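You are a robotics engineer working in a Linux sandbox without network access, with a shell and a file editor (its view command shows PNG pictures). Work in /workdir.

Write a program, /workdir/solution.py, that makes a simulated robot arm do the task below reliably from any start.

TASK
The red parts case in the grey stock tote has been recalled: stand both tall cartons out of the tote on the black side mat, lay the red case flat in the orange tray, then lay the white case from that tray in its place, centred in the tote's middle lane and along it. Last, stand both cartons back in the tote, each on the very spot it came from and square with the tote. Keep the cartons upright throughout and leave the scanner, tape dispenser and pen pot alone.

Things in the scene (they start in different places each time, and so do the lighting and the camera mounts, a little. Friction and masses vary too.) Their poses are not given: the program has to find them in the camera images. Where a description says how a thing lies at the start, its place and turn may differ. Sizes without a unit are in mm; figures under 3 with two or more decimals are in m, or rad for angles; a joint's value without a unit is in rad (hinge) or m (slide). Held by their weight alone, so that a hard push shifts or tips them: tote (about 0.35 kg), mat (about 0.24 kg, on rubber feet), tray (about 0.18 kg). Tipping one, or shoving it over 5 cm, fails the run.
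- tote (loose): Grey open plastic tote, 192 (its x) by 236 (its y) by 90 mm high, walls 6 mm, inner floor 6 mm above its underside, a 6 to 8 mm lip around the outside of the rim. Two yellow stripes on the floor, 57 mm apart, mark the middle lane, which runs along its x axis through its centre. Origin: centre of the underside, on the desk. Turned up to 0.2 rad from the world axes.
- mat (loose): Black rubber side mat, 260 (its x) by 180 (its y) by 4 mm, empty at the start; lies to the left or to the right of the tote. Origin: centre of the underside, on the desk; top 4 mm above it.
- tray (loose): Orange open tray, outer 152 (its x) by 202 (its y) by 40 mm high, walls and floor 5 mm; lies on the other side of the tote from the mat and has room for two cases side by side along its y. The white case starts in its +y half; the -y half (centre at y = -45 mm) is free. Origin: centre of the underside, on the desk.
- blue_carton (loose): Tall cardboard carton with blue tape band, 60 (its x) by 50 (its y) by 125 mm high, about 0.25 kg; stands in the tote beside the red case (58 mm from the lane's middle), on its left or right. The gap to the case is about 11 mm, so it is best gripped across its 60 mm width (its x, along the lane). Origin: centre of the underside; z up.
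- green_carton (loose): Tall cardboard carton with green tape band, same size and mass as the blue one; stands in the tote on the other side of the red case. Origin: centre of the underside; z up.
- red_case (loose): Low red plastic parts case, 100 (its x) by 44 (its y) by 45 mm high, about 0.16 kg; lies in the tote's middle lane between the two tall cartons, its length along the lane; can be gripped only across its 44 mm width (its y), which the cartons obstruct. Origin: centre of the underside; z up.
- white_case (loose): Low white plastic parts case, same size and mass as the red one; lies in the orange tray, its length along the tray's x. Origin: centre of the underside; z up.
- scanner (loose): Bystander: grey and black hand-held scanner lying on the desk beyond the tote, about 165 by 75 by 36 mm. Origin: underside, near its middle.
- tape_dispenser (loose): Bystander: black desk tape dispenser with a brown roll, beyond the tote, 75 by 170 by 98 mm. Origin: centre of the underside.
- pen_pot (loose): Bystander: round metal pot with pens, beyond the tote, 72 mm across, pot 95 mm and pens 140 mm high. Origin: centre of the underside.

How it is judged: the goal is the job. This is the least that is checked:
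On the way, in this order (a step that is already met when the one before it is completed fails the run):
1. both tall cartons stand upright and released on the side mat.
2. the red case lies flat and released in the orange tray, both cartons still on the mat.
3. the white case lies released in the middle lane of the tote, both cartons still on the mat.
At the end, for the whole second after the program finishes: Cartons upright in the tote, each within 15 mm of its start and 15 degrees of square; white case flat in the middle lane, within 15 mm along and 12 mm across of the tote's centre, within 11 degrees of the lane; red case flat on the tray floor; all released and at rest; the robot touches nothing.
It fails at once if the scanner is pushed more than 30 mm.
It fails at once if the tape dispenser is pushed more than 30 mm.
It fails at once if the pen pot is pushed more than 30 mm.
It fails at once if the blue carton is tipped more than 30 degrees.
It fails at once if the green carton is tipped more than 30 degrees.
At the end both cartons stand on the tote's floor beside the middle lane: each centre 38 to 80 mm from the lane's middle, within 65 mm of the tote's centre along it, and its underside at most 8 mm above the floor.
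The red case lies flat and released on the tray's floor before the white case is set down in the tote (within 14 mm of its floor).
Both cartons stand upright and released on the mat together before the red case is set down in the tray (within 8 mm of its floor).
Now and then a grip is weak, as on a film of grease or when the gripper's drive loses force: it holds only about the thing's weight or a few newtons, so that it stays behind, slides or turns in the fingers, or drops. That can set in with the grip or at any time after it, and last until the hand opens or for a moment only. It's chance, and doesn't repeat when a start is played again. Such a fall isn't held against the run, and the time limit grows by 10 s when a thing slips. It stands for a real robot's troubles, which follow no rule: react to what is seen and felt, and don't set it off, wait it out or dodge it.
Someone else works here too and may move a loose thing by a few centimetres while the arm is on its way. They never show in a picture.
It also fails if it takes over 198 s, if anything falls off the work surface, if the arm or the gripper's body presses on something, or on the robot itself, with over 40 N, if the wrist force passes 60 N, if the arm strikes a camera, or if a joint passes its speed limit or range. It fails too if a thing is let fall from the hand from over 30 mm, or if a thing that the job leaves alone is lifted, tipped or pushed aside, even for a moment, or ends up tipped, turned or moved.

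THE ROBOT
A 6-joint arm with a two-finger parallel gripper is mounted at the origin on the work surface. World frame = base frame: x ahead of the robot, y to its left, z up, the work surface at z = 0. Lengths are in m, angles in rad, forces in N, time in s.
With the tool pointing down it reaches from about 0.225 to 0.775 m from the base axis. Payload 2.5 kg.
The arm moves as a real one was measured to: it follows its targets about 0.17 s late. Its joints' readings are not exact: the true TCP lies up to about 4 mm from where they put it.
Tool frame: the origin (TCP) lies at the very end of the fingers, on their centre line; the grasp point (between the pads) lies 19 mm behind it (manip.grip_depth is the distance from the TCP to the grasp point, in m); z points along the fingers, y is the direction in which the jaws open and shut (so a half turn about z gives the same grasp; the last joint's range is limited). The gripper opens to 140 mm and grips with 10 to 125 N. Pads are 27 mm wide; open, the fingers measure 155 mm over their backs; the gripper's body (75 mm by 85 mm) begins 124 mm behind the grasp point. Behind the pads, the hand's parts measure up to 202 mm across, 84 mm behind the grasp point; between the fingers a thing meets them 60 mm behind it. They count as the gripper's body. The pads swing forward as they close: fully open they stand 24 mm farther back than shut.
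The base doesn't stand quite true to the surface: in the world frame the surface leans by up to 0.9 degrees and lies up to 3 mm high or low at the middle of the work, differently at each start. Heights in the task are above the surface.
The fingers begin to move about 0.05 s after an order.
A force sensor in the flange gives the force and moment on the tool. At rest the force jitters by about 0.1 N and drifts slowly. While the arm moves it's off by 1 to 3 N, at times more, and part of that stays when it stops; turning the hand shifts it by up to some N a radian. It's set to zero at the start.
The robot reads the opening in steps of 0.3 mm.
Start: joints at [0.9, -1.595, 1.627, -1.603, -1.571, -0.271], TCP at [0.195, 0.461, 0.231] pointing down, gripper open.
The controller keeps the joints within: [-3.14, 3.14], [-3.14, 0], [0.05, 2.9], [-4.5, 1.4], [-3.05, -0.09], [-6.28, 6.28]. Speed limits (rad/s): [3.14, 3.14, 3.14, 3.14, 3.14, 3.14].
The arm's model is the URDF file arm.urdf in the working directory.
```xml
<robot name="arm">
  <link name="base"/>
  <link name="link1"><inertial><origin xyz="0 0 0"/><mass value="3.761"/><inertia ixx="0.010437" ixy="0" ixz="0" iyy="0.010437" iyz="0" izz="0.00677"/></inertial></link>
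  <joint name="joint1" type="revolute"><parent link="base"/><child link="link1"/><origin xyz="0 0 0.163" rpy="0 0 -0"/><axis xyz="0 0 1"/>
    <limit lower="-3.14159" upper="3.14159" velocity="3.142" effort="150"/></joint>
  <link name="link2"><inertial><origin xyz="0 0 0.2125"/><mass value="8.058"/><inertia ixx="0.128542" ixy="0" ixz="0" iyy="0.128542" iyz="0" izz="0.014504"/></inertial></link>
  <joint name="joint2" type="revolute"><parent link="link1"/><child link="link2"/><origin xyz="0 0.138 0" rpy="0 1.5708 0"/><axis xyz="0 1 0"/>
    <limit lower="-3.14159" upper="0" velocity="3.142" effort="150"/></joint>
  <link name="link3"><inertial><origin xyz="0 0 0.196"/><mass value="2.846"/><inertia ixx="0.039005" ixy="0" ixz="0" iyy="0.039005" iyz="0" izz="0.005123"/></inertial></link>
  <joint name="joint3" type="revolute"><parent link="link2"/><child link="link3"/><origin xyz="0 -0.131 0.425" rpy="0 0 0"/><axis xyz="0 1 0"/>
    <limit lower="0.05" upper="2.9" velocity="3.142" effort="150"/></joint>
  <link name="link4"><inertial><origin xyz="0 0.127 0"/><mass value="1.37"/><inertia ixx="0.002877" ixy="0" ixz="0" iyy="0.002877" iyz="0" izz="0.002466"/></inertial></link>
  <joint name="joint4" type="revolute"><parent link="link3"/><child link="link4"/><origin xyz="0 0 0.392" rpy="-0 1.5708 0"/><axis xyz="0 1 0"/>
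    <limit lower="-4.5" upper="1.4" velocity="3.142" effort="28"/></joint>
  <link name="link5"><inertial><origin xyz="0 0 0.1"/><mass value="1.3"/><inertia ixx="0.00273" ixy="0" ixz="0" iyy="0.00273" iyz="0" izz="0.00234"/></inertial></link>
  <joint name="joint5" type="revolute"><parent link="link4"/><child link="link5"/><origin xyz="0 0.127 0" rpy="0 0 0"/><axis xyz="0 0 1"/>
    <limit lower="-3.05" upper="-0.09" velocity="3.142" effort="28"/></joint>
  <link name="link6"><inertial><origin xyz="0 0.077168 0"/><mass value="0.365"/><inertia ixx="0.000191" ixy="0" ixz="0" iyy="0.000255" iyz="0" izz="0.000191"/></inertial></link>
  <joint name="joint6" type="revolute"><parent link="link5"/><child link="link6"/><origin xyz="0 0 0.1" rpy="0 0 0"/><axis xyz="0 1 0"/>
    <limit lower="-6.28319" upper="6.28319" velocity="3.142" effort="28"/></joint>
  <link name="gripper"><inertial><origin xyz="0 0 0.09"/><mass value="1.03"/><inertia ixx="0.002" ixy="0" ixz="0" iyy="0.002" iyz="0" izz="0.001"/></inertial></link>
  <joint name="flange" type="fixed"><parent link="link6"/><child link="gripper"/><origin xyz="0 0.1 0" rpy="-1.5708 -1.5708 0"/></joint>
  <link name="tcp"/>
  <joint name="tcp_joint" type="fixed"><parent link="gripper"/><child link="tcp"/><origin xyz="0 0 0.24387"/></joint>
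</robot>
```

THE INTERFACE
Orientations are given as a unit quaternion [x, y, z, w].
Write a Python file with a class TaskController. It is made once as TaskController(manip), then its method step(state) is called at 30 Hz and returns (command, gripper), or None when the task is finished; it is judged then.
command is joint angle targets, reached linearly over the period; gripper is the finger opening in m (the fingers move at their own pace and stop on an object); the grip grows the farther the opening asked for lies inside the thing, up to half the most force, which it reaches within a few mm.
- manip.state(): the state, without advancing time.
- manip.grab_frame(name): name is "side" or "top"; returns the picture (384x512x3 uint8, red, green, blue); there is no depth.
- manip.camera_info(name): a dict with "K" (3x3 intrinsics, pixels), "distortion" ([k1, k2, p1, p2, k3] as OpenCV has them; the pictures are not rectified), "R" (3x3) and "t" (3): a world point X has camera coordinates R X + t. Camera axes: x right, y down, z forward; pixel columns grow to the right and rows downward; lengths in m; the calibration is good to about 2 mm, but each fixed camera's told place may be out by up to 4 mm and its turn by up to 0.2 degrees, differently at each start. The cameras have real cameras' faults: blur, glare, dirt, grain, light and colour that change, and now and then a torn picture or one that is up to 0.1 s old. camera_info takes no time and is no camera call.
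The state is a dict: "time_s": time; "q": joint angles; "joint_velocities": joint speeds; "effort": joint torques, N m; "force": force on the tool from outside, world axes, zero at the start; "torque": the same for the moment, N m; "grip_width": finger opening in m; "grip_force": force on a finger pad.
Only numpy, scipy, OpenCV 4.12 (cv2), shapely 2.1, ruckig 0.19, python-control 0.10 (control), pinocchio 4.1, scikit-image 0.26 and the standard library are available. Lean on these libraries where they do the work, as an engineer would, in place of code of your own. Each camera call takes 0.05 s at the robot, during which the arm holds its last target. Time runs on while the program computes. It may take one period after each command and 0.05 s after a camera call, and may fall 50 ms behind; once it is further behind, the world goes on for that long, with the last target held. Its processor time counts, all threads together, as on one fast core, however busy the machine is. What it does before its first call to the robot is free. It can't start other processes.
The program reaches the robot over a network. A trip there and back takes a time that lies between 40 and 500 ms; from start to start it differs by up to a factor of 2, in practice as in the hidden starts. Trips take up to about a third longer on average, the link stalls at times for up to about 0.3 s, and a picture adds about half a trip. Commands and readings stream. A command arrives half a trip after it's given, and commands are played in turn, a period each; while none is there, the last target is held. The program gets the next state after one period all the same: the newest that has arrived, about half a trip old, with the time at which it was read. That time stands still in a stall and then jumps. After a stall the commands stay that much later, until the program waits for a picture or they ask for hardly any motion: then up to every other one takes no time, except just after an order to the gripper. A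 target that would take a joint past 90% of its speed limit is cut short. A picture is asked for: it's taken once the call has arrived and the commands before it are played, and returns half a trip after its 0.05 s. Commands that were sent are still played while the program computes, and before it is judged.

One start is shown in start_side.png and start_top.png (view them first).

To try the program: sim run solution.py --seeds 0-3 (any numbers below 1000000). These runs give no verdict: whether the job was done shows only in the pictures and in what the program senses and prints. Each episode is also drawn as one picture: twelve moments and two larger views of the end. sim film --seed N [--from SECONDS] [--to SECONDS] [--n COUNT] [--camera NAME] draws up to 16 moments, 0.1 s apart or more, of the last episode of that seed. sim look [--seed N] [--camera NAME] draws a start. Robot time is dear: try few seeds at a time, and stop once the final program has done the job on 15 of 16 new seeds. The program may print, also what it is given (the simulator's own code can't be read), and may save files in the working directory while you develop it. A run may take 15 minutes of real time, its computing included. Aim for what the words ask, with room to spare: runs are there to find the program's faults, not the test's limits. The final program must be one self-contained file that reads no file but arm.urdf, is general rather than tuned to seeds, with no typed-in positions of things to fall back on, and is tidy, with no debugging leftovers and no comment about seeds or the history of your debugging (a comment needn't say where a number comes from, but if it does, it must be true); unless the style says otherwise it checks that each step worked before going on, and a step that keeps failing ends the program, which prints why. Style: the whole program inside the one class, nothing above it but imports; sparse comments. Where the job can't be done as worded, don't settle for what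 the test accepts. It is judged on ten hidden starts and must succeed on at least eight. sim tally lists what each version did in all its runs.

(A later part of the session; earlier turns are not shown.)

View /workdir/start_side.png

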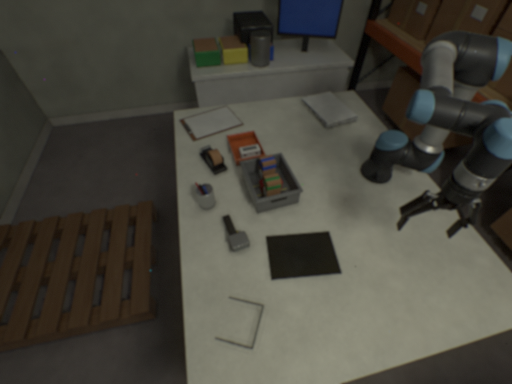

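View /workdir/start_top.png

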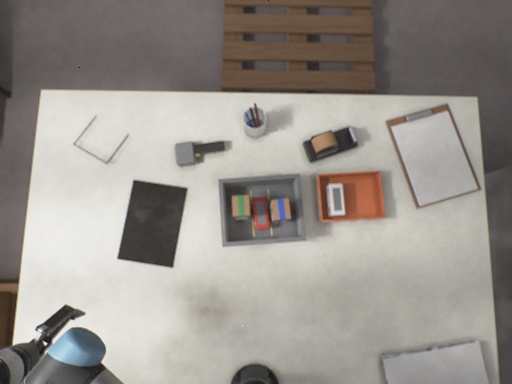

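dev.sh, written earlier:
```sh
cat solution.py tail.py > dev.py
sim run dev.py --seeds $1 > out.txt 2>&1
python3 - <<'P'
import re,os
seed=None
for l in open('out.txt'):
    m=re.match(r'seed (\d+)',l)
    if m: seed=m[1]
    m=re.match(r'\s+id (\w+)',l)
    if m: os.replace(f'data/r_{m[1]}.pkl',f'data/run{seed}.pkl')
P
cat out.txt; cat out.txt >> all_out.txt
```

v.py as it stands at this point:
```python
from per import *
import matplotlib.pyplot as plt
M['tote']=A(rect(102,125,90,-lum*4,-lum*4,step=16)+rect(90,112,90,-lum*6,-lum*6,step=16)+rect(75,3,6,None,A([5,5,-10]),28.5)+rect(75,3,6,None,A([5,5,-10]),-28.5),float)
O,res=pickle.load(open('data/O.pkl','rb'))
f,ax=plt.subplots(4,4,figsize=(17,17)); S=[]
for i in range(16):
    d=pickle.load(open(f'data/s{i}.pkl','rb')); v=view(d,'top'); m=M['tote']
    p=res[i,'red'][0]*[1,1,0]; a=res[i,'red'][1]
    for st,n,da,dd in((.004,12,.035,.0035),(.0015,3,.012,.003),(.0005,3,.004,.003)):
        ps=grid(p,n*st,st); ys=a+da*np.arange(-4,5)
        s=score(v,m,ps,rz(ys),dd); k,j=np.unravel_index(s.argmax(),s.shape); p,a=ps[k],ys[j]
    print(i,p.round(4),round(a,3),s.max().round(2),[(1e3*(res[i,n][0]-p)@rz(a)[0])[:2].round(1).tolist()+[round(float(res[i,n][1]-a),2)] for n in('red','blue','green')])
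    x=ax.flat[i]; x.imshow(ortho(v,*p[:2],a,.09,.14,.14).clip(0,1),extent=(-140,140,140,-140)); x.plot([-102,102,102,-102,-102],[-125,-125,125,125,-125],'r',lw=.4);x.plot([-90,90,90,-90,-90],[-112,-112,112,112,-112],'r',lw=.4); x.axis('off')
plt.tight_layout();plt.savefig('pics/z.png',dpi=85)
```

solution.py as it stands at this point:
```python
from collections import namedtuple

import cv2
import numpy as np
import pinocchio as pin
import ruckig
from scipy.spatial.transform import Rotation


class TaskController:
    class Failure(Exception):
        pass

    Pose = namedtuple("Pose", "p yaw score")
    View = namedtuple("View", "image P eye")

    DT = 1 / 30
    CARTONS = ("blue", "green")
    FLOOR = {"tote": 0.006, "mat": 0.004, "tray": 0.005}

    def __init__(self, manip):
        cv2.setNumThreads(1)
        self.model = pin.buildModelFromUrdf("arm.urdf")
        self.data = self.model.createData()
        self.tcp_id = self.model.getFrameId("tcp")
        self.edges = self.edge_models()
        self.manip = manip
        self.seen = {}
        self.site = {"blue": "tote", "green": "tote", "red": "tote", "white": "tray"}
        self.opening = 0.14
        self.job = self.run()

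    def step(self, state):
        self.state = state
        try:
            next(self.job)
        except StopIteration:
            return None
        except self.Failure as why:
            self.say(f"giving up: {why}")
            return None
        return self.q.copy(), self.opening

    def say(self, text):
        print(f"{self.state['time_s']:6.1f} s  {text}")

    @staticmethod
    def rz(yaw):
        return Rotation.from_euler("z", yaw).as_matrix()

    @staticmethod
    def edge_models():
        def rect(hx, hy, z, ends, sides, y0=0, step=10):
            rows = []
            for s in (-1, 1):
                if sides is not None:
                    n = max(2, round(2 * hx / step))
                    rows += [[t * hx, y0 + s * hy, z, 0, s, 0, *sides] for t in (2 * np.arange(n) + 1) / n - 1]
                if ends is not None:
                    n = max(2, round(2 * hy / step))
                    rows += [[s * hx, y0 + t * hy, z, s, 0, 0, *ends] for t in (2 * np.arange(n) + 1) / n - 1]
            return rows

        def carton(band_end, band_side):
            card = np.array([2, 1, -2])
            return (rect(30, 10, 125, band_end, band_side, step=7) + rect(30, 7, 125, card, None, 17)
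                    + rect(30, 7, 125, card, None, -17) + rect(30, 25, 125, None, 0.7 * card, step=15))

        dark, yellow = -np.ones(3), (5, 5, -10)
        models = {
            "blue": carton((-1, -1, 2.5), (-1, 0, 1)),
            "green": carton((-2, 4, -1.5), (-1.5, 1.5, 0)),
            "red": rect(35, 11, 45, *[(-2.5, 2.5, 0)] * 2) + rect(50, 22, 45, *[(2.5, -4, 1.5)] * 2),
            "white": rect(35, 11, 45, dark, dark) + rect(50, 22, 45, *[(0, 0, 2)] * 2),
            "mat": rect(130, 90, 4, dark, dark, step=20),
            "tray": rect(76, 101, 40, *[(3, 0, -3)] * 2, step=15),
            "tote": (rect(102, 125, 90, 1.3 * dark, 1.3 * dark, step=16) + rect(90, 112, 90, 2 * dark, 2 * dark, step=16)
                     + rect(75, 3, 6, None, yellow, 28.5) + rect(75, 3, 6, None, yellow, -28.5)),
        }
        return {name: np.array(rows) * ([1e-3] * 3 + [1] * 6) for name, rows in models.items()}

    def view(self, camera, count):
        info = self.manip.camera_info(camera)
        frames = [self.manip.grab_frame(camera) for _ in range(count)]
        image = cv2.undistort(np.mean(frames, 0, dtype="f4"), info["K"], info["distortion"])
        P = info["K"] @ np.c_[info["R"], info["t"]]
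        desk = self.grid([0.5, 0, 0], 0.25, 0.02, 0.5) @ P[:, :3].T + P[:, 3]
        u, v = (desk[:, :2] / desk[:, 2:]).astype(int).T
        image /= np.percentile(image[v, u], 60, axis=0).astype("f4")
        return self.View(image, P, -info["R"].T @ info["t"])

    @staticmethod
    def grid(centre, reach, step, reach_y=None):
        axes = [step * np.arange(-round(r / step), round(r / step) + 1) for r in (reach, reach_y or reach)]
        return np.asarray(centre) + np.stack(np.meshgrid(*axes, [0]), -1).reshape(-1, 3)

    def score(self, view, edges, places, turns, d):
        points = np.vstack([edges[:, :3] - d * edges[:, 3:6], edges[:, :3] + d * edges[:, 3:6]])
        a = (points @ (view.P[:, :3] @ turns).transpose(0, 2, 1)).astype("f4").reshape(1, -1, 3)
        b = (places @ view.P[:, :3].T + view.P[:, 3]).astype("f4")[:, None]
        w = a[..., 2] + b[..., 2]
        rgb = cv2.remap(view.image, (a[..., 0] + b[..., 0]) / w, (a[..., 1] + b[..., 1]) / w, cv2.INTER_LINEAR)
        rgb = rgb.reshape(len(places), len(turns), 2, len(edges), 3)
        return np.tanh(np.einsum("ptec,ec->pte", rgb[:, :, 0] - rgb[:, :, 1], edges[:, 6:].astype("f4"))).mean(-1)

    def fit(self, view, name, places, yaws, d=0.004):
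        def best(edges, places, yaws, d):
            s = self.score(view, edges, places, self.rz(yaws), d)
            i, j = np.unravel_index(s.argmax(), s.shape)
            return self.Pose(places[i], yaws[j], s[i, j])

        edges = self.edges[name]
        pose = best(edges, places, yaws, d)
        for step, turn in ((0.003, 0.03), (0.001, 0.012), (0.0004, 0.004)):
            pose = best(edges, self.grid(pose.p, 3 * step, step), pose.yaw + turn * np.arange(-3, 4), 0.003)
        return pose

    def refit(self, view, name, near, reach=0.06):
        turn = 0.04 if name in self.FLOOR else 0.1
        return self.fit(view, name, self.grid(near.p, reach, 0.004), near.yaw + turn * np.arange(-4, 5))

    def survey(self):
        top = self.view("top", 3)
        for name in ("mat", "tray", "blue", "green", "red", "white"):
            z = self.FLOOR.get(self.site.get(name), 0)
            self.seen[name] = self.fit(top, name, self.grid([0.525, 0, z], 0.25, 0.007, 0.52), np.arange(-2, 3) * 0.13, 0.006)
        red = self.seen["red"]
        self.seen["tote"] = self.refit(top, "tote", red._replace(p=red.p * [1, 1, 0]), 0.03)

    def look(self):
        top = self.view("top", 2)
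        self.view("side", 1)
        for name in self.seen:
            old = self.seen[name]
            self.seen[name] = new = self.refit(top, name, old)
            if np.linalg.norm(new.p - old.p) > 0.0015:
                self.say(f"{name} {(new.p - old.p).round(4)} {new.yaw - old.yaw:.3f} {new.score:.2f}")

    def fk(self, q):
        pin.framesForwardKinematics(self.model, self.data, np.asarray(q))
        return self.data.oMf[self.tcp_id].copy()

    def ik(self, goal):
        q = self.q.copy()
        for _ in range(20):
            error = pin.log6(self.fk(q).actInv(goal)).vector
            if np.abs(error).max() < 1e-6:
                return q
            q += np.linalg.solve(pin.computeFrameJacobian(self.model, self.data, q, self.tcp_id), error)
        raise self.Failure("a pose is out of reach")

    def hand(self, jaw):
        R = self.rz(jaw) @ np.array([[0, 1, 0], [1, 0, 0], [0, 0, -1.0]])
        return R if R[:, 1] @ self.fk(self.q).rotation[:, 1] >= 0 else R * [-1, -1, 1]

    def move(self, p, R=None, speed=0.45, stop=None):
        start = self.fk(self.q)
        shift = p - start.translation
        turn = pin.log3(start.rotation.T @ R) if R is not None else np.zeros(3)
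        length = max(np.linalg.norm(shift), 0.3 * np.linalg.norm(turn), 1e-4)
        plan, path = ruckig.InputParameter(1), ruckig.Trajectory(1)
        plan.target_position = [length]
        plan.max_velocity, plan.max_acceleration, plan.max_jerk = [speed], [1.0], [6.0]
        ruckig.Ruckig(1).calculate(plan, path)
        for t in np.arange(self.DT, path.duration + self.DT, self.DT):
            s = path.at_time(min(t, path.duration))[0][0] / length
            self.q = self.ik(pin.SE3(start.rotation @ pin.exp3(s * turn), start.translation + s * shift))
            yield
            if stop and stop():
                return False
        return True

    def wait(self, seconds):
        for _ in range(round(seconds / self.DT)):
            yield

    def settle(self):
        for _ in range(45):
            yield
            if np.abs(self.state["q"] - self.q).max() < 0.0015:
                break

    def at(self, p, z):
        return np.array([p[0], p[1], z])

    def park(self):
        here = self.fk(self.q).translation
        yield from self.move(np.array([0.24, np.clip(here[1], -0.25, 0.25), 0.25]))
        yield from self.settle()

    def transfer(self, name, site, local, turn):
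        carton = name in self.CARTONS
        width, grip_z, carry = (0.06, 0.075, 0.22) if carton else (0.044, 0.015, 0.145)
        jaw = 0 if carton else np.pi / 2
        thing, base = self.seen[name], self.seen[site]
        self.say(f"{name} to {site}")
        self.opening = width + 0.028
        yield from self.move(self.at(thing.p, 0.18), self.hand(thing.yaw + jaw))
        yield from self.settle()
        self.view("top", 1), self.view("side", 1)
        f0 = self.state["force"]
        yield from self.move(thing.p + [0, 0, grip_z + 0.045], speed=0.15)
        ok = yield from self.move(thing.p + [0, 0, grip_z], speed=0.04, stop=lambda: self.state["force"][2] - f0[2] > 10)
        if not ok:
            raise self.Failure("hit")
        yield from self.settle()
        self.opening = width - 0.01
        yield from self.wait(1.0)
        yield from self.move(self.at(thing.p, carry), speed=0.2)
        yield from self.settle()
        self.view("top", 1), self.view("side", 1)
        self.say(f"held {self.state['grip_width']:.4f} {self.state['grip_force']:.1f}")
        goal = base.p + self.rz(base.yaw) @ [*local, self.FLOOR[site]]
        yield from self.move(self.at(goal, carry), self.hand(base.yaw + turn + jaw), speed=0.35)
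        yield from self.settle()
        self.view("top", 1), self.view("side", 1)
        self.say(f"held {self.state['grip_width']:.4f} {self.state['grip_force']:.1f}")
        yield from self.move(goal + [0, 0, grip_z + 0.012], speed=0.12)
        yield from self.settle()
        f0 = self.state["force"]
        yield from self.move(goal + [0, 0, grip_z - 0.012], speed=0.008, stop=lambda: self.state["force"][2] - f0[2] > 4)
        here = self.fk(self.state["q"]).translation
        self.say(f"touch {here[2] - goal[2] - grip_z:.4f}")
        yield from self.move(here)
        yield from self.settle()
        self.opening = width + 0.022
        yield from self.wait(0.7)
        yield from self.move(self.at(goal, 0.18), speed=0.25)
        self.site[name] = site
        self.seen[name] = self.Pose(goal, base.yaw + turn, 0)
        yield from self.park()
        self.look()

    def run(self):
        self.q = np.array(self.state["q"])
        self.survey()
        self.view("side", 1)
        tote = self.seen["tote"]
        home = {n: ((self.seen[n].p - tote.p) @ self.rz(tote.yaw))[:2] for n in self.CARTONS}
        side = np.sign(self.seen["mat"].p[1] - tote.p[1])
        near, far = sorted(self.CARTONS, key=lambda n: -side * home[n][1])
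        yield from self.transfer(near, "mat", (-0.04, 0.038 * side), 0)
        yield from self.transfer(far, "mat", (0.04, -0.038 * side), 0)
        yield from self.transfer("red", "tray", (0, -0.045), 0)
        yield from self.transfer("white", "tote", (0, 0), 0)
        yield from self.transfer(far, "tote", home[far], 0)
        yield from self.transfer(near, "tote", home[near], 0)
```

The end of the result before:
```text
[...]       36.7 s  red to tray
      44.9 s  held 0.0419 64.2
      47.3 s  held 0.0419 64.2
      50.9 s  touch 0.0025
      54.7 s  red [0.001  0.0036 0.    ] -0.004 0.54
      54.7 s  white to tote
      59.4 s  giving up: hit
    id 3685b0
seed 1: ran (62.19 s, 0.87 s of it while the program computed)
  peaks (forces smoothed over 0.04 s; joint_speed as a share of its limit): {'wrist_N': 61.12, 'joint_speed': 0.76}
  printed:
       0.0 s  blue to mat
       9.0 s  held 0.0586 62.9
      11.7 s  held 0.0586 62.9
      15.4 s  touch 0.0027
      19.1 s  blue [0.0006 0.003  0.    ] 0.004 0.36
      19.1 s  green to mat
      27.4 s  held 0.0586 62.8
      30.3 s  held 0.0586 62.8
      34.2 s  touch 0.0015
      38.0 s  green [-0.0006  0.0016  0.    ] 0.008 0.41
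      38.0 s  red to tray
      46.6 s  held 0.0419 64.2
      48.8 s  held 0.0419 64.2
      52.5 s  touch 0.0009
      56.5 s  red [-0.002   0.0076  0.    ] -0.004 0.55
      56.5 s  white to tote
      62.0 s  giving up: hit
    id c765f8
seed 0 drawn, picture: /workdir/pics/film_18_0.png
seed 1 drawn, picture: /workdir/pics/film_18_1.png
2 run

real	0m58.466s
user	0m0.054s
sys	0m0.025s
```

```bash
cd /workdir; cat > pl.py <<'E'
import pickle,sys,numpy as np,matplotlib.pyplot as plt
L=pickle.load(open(f'data/run{sys.argv[1]}.pkl','rb')); S=L['steps']
t=np.array([s[0]['time_s'] for s in S]); a,b=(float(sys.argv[2]),float(sys.argv[3])) if len(sys.argv)>2 else (0,999)
k=(t>=a)&(t<=b); G=lambda f:np.array([f(s) for s in S])[k]; t=t[k]
f,ax=plt.subplots(5,1,figsize=(18,13),sharex=True)
ax[0].plot(t,G(lambda s:s[3][2]),t,G(lambda s:s[4][2]))
ax[1].plot(t,G(lambda s:s[0]['force']));ax[1].set_ylim(-8,20)
ax[2].plot(t,G(lambda s:s[0]['torque']));ax[2].set_ylim(-1,1)
ax[3].plot(t,G(lambda s:[s[0]['grip_width']*1e3,s[2]*1e3,s[0]['grip_force']]))
ax[4].plot(t,G(lambda s:(s[3]-s[4])*1e3));ax[4].set_ylim(-4,4)
for x in ax:x.grid()
plt.tight_layout();plt.savefig('pics/z.png',dpi=85)
E
python3 pl.py 0
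cat > fr.py <<'E'
import pickle,sys,numpy as np,cv2
L=pickle.load(open(f'data/run{sys.argv[1]}.pkl','rb')); a,b=float(sys.argv[2]),float(sys.argv[3])
ims=[];last=None
for t,c,f,q,n in L['frames']:
    if a<=t<=b and (c,n)!=last:
        last=(c,n)
        x=f[70:310,90:430] if c=='top' else cv2.resize(f[100:300,160:443],(340,240),interpolation=cv2.INTER_CUBIC)
        x=((x/np.percentile(x,99)).clip(0,1)*255).astype('u1'); cv2.putText(x,f'{t:.1f}',(3,15),0,.5,(255,255,0)); ims.append(x)
ims=ims[:20]
while len(ims)%4: ims.append(ims[0]*0)
cv2.imwrite('pics/m.png',cv2.resize(np.vstack([np.hstack(ims[i:i+4]) for i in range(0,len(ims),4)]),None,fx=1.2,fy=1.2,interpolation=cv2.INTER_CUBIC)[...,::-1])
E
python3 fr.py 0 18 60
```

View /workdir/pics/z.png

View /workdir/pics/m.png

View /workdir/pics/film_18_0.png

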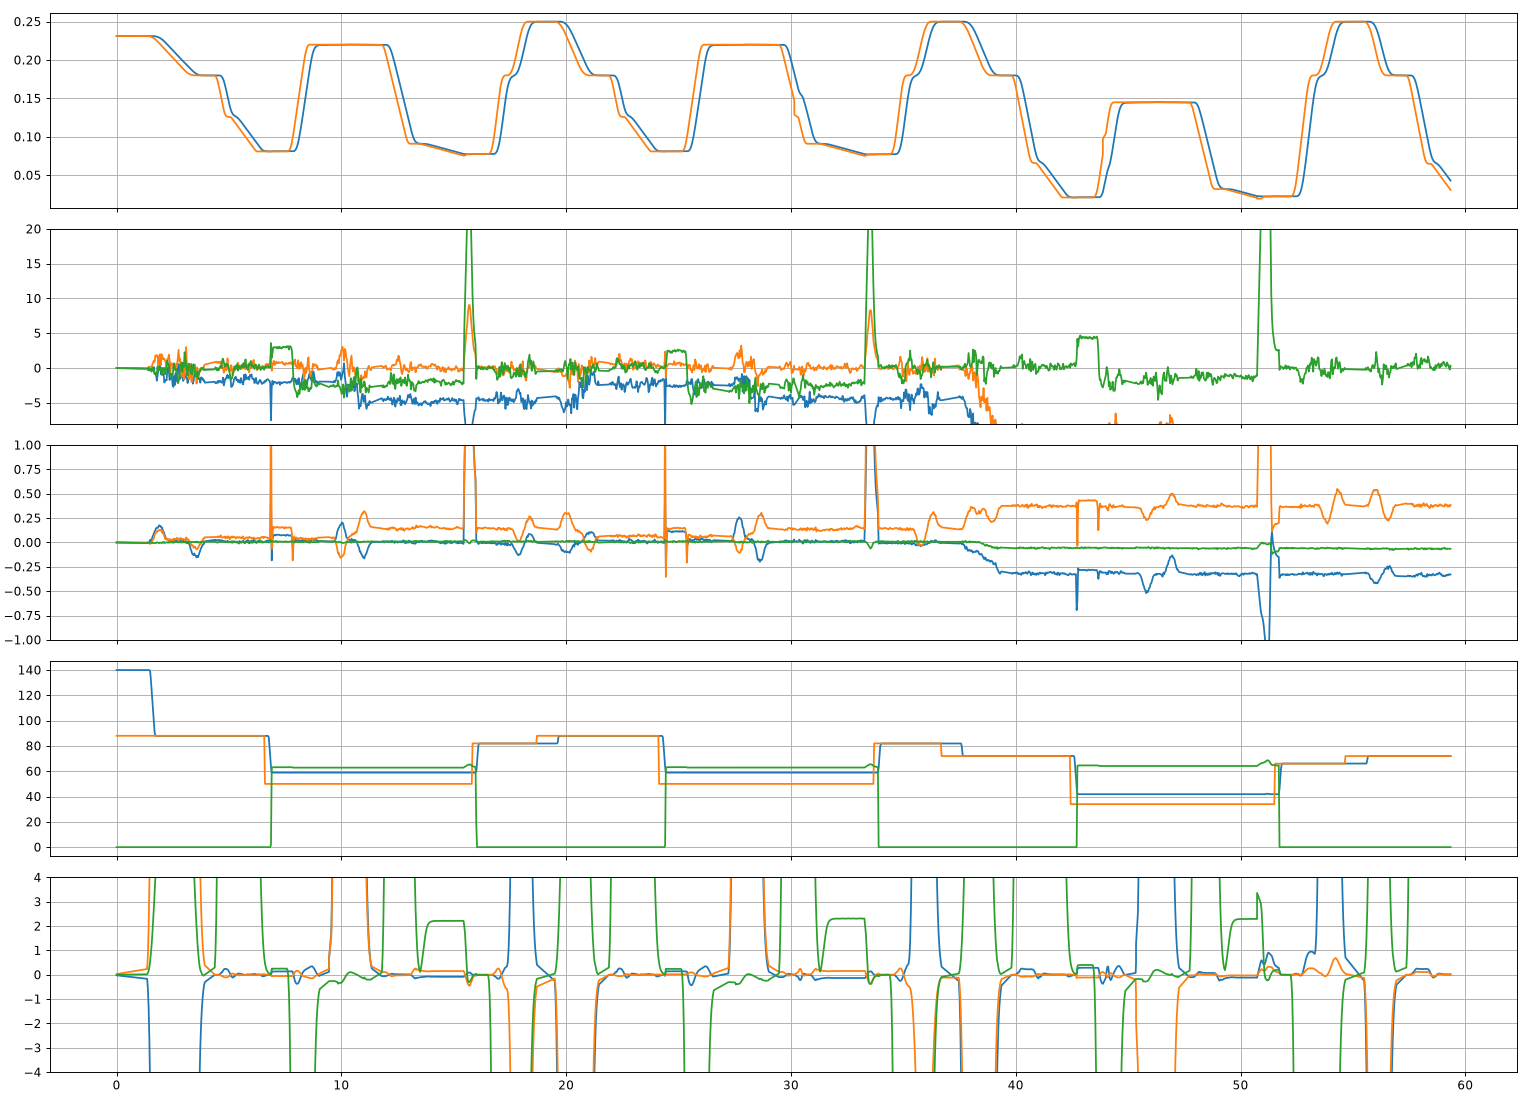

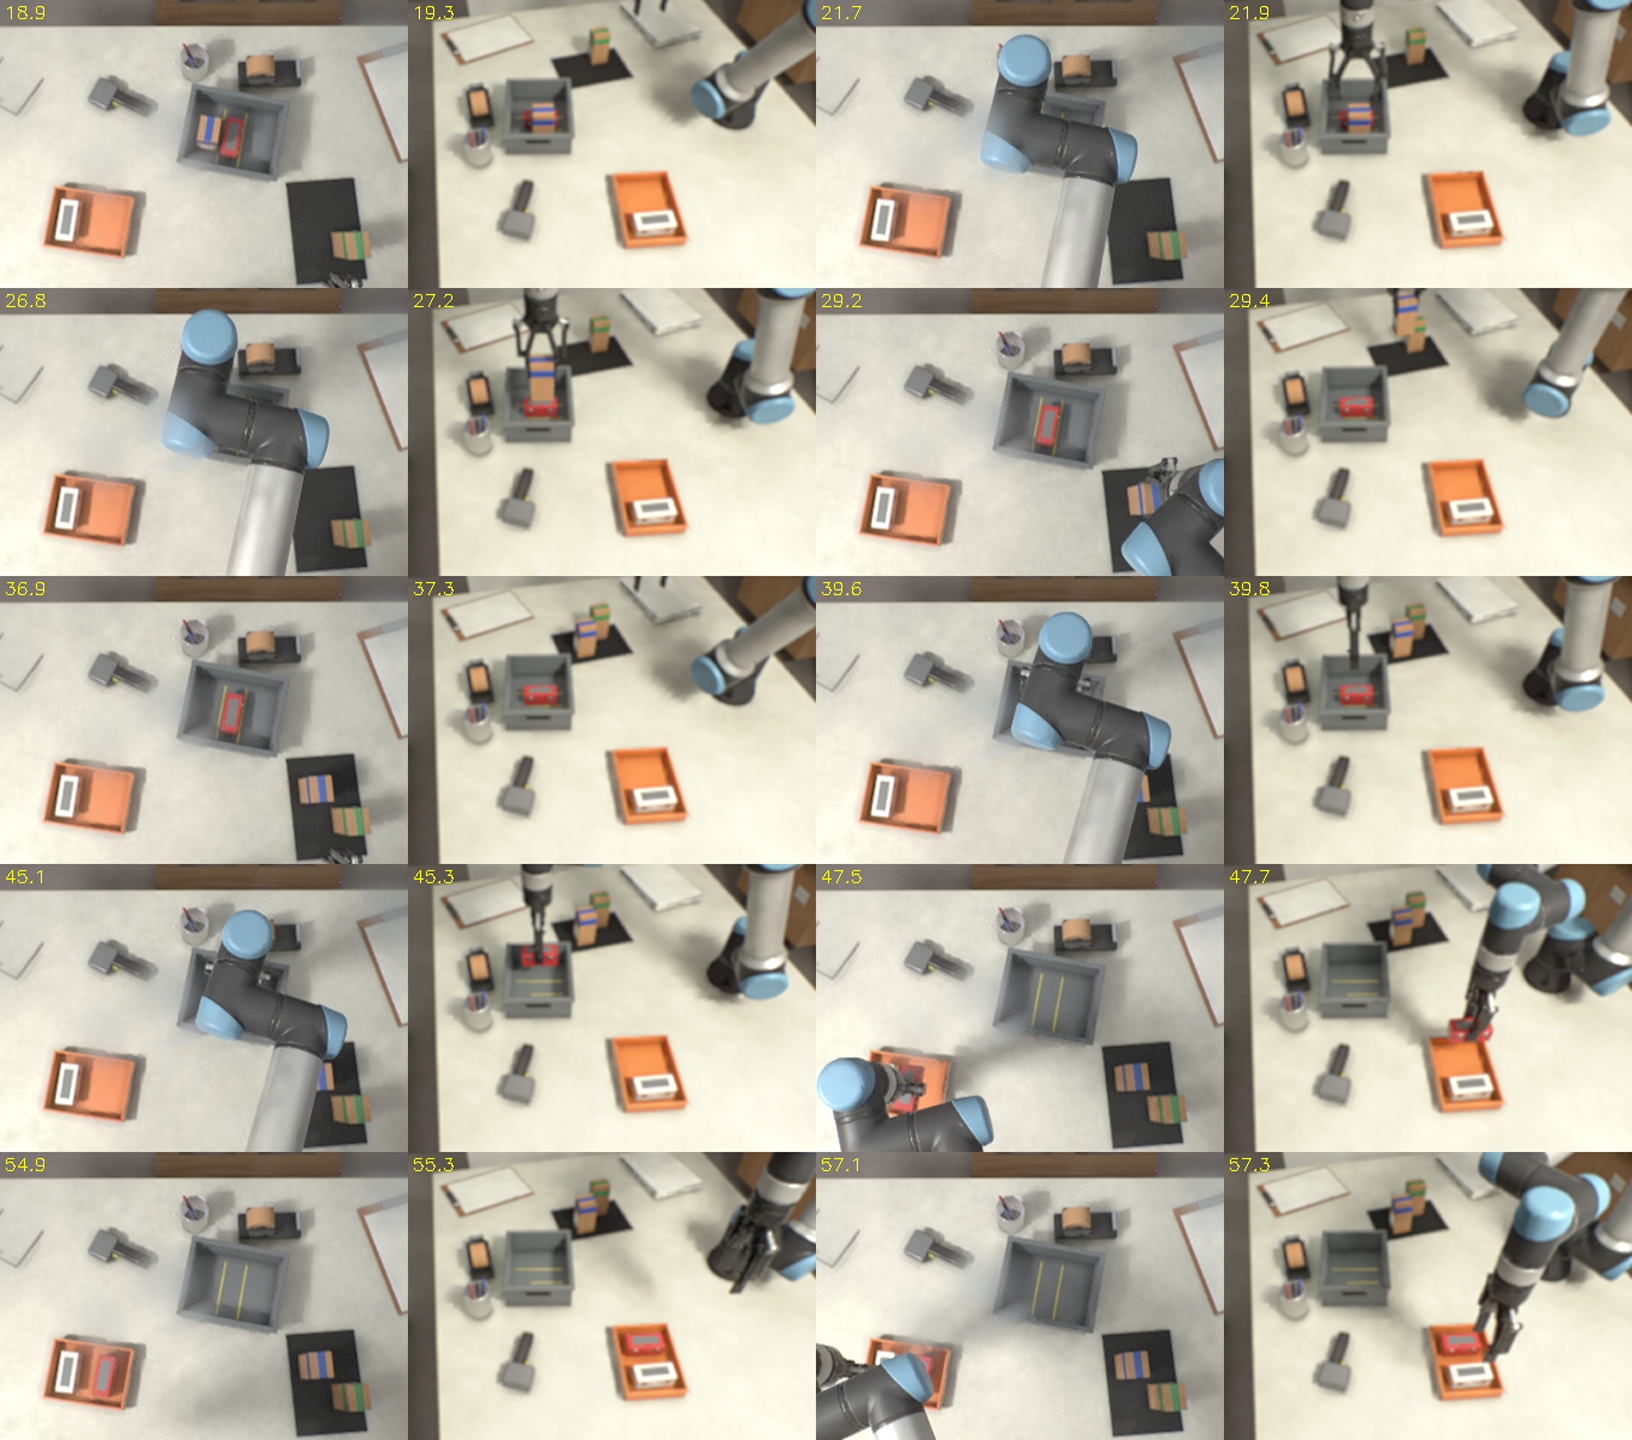

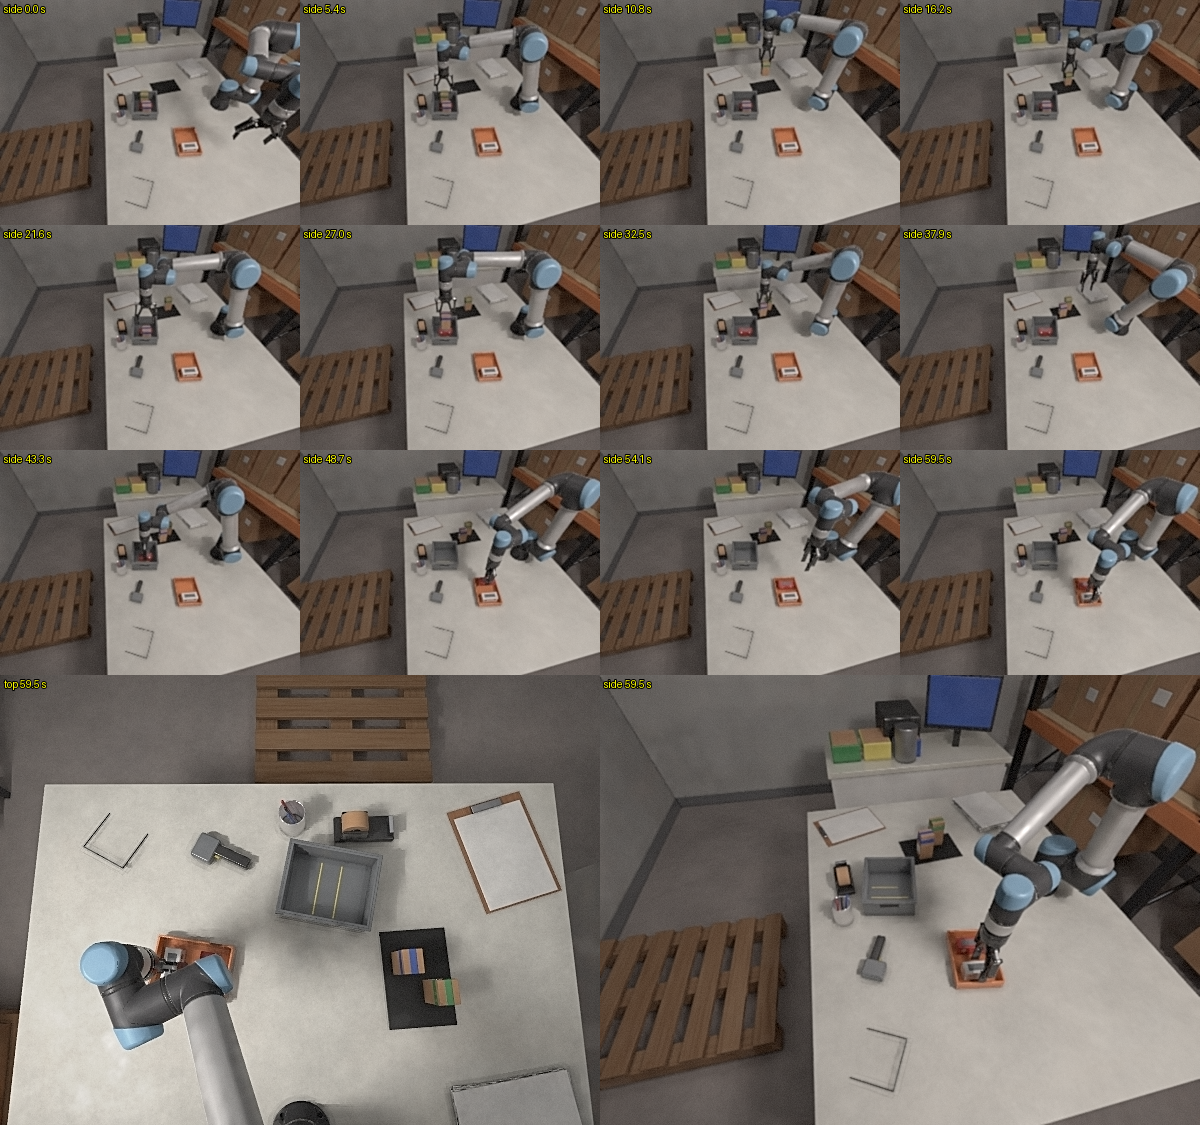

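```bash
cd /workdir; python3 - <<'E'
s=open('solution.py').read()
a=s.index("    def transfer("); b=s.index("    def run(")
s=s[:a]+'''    def slot(self, site):
        return np.kron(np.eye(3)[list(self.FLOOR).index(site)], np.eye(3))

    def to_arm(self, p, site):
        return p + self.slot(site) @ self.offset

    def learn(self, row, value, noise):
        miss, spread = value - row @ self.offset, row @ self.doubt @ row + noise ** 2
        if miss ** 2 < 12 * spread:
            gain = self.doubt @ row / spread
            self.offset = self.offset + gain * miss
            self.doubt = self.doubt - np.outer(gain, row @ self.doubt)

    def transfer(self, name, site, local, turn):
        carton = name in self.CARTONS
        width, grip_z, carry = (0.06, 0.075, 0.22) if carton else (0.044, 0.015, 0.145)
        jaw = 0 if carton else np.pi / 2
        thing, base, source = self.seen[name], self.seen[site], self.site[name]
        self.say(f"{name} to {site}")
        self.opening = width + (0.014 if name == "white" else 0.028)
        grasp = self.to_arm(thing.p, source) + [0, 0, grip_z]
        R0 = self.hand(thing.yaw + jaw)
        yield from self.move(self.at(grasp, 0.18), R0)
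        yield from self.settle()
        self.view("side", 1)
        f0 = self.state["force"]
        yield from self.move(grasp + [0, 0, 0.065], speed=0.15)
        yield from self.settle()
        self.view("side", 1)
        ok = yield from self.move(grasp, speed=0.04, stop=lambda: self.state["force"][2] - f0[2] > 10)
        if not ok:
            raise self.Failure("hit")
        yield from self.settle()
        for self.opening in np.arange(width + 0.002, width - 0.007, -0.0002):
            yield
        yield from self.wait(0.3)
        yield from self.move(self.at(grasp, carry), speed=0.2)
        yield from self.settle()
        self.view("side", 1)
        self.say(f"held {self.state['grip_width']:.4f} {self.state['grip_force']:.1f}")
        spot = base.p + self.rz(base.yaw) @ [*local, self.FLOOR[site]]
        goal = self.to_arm(spot, site) + [0, 0, grip_z]
        R1 = self.hand(base.yaw + turn + jaw)
        yield from self.move(self.at(goal, carry), R1, speed=0.35)
        yield from self.settle()
        self.view("side", 1)
        self.say(f"held {self.state['grip_width']:.4f} {self.state['grip_force']:.1f}")
        rise = self.slot(site)[2] - self.slot(source)[2]
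        margin = 0.002 + 2 * np.sqrt(rise @ self.doubt @ rise)
        yield from self.move(goal + [0, 0, margin], speed=0.12)
        yield from self.settle()
        self.view("side", 1)
        yield
        f0 = self.state["force"]
        yield from self.move(goal + [0, 0, -0.012], speed=0.004, stop=lambda: self.state["force"][2] - f0[2] > 3)
        here = self.fk(self.state["q"]).translation
        self.say(f"touch {here[2] - goal[2]:.4f}")
        self.q = np.array(self.state["q"])
        yield from self.wait(0.3)
        self.opening = width + 0.016
        yield from self.wait(0.5)
        yield from self.move(self.at(goal, 0.18), speed=0.25)
        self.site[name] = site
        self.seen[name] = self.Pose(spot, base.yaw + turn, 0)
        yield from self.park()
        self.look()
        before, after = grasp - thing.p, here - self.seen[name].p
        self.learn(rise, after[2] - before[2], 0.001)
        self.learn(R1[:, 1] @ self.slot(site), R1[:, 1] @ after, 0.001)
        self.learn(R1[:, 0] @ self.slot(site) - R0[:, 0] @ self.slot(source), R1[:, 0] @ after - R0[:, 0] @ before, 0.0012)
        self.say(str((self.offset * 1e3).round(1)))

'''+s[b:]
s=s.replace('''        self.opening = 0.14
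''','''        self.opening = 0.14
        self.offset = np.zeros(9)
        self.doubt = (np.kron(np.ones((3, 3)), np.diag([5, 5, 3]) ** 2) + np.diag([1.5, 1.5, 2.5] * 3) ** 2) * 1e-6
''')
open('solution.py','w').write(s)
E
time bash dev.sh 0-3; python3 pl.py 0 40 90
```

View /workdir/pics/z.png

```text
seed 0: ran (115.12 s, 1.38 s of it while the program computed)
  peaks (forces smoothed over 0.04 s; joint_speed as a share of its limit): {'wrist_N': 15.41, 'joint_speed': 0.48}
  printed:
       0.0 s  green to mat
      10.6 s  held 0.0589 62.8
      12.7 s  held 0.0589 62.9
      17.8 s  touch -0.0013
      20.8 s  green [0.003 0.001 0.   ] -0.012 0.39
      20.8 s  [-2.4  0.1  0.6 -2.9 -1.  -0.6 -2.5 -0.4  0. ]
      20.8 s  blue to mat
      30.4 s  held 0.0589 62.8
      32.5 s  held 0.0589 62.8
      36.1 s  touch -0.0004
      39.1 s  [-2.3  0.   0.7 -2.7 -1.  -0.7 -2.4 -0.4  0. ]
      39.1 s  red to tray
      48.9 s  held 0.0422 61.7
      51.0 s  held 0.0422 61.7
      54.6 s  touch 0.0034
      57.8 s  red [0.     0.0026 0.    ] 0.000 0.54
      57.8 s  [-2.3 -2.3 -0.4 -2.6 -3.3 -1.7 -2.2 -3.   2. ]
      57.8 s  white to tote
      67.1 s  held 0.0422 61.7
      69.5 s  held 0.0422 61.7
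      73.0 s  touch -0.0004
      76.8 s  [-2.4 -3.1 -0.4 -2.6 -4.1 -1.7 -2.  -3.2  2.1]
      76.8 s  blue to tote
      86.3 s  held 0.0589 62.9
      88.4 s  held 0.0589 62.9
      91.4 s  touch 0.0011
      95.0 s  [-3.  -3.  -0.3 -2.6 -4.  -2.  -2.6 -3.1  2.3]
      95.0 s  green to tote
     104.2 s  held 0.0589 62.8
     106.3 s  held 0.0589 62.9
     109.5 s  touch 0.0004
     113.0 s  [-3.1 -3.  -0.3 -2.6 -4.1 -2.  -2.6 -3.1  2.3]
    id 3685b0
seed 1: ran (120.78 s, 1.43 s of it while the program computed)
  peaks (forces smoothed over 0.04 s; joint_speed as a share of its limit): {'wrist_N': 10.72, 'joint_speed': 0.76}
  printed:
       0.0 s  blue to mat
      10.6 s  held 0.0586 62.8
      13.1 s  held 0.0586 62.9
      17.3 s  touch 0.0027
      20.7 s  blue [0.001  0.0034 0.    ] 0.000 0.36
      20.7 s  [-1.3  1.  -1.2 -1.1 -1.3  1.2 -1.2 -0.1  0. ]
      20.7 s  green to mat
      30.6 s  held 0.0589 62.8
      33.2 s  held 0.0589 62.8
      37.0 s  touch -0.0010
      40.5 s  [-0.7  1.  -1.  -0.6 -1.   1.  -0.7 -0.   0. ]
      40.5 s  red to tray
      50.7 s  held 0.0419 61.7
      52.6 s  held 0.0419 61.7
      57.1 s  touch -0.0001
      60.7 s  red [-0.002   0.0076  0.    ] -0.004 0.55
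      60.7 s  [-1.  -5.9 -1.  -0.8 -7.8  1.  -0.6 -7.4 -0.1]
      60.7 s  white to tote
      70.6 s  held 0.0419 61.7
      72.7 s  held 0.0419 61.7
      76.1 s  touch 0.0008
      79.7 s  white [0.0004 0.0036 0.    ] 0.004 0.71
      79.7 s  [ -0.8  -8.7  -0.8  -0.8 -10.3   1.2  -0.4  -8.   -0.3]
      79.7 s  green to tote
      89.8 s  held 0.0586 62.8
      92.4 s  held 0.0586 62.8
      95.5 s  touch 0.0017
      98.9 s  green [-0.0046 -0.0006  0.    ] 0.000 0.46
      98.9 s  [  2.7  -8.1  -0.7  -0.4 -10.2   0.8   2.8  -7.9  -0.2]
      98.9 s  blue to tote
     109.1 s  held 0.0589 62.8
     111.6 s  held 0.0589 62.8
     115.0 s  touch 0.0000
     118.4 s  [  3.1  -8.   -0.7  -0.3 -10.3   0.8   3.2  -7.9  -0.2]
    id c765f8
seed 2: ran (122.44 s, 1.27 s of it while the program computed)
  peaks (forces smoothed over 0.04 s; joint_speed as a share of its limit): {'wrist_N': 18.99, 'joint_speed': 0.43}; upsets: ['mat was moved 19 mm at 14.4 s']
  printed:
       0.0 s  green to mat
      11.0 s  held 0.0586 62.9
      13.4 s  held 0.0586 62.9
      19.3 s  touch -0.0034
      22.5 s  mat [ 0.0166 -0.0094  0.    ] 0.000 0.81
      22.5 s  green [0.004 0.002 0.   ] 0.000 0.32
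      22.5 s  [-3.1  1.4  1.6 -3.7 -0.5 -1.6 -3.2  0.4  0. ]
      22.5 s  blue to mat
      32.6 s  held 0.0586 62.9
      35.0 s  held 0.0586 62.9
      38.9 s  touch -0.0005
      42.1 s  [-3.1  1.5  1.7 -3.8 -0.6 -1.7 -3.3  0.4  0. ]
      42.1 s  red to tray
      52.4 s  held 0.0419 61.7
      54.4 s  held 0.0419 61.7
      57.8 s  touch 0.0052
      61.4 s  red [0.001 0.003 0.   ] 0.006 0.45
      61.4 s  [-3.3 -1.3  0.1 -4.2 -3.3 -3.1 -3.9 -2.5  3.1]
      61.4 s  white to tote
      71.6 s  held 0.0419 61.6
      73.8 s  held 0.0419 61.7
      77.6 s  touch -0.0006
      81.3 s  white [0.     0.0016 0.    ] 0.000 0.76
      81.3 s  [-3.4 -2.6 -0.  -4.3 -4.5 -3.2 -4.1 -2.8  3.3]
      81.3 s  blue to tote
      91.4 s  held 0.0586 62.9
      93.8 s  held 0.0586 62.8
      97.1 s  touch 0.0013
     100.6 s  [-3.7 -2.5  0.1 -4.4 -4.6 -3.5 -4.3 -2.8  3.4]
     100.6 s  green to tote
     110.7 s  held 0.0592 61.6
     113.0 s  held 0.0592 61.6
     116.5 s  touch 0.0005
     120.0 s  green [-0.0016  0.      0.    ] -0.070 0.42
     120.0 s  [-3.  -2.6  0.2 -4.3 -4.6 -3.6 -3.7 -2.8  3.4]
    id 45f196
seed 3: stopped at 71.51 s: the force at the wrist passed 60 N (71.51 s, 0.84 s of it while the program computed)
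  peaks (forces smoothed over 0.04 s; joint_speed as a share of its limit): {'wrist_N': 69.16, 'joint_speed': 0.79}; upsets: ['mat was moved 25 mm at 3.5 s']
  printed:
       0.0 s  blue to mat
      10.1 s  held 0.0586 62.9
      12.0 s  held 0.0586 62.9
      17.0 s  touch -0.0015
      20.0 s  mat [-0.0126  0.0218  0.    ] -0.004 0.73
      20.0 s  blue [0.0004 0.0026 0.    ] 0.012 0.35
      20.0 s  [-0.4  0.9  0.7 -0.4 -1.  -0.7 -0.4 -0.   0. ]
      20.0 s  green to mat
      29.1 s  held 0.0586 62.8
      30.9 s  held 0.0586 62.8
      34.0 s  touch 0.0013
      37.1 s  [-0.2  0.6  0.4 -0.2 -0.7 -0.4 -0.2 -0.   0. ]
      37.1 s  red to tray
      46.6 s  held 0.0371 0.0
      48.4 s  held 0.0371 0.0
      55.5 s  touch -0.0111
      59.0 s  red [ 0.0274 -0.0356  0.    ] -0.012 0.12
      59.0 s  [-0.2  0.6  3.8 -0.2 -0.7  2.8 -0.2 -0.  -6.6]
      59.0 s  white to tote
      68.2 s  held 0.0422 61.7
      70.2 s  held 0.0422 61.7
seed 0 drawn, picture: /workdir/pics/film_22_0.png
seed 1 drawn, picture: /workdir/pics/film_22_1.png
seed 2 drawn, picture: /workdir/pics/film_22_2.png
seed 3 drawn, picture: /workdir/pics/film_22_3.png
4 run

real	1m19.766s
user	0m0.049s
sys	0m0.018s
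```

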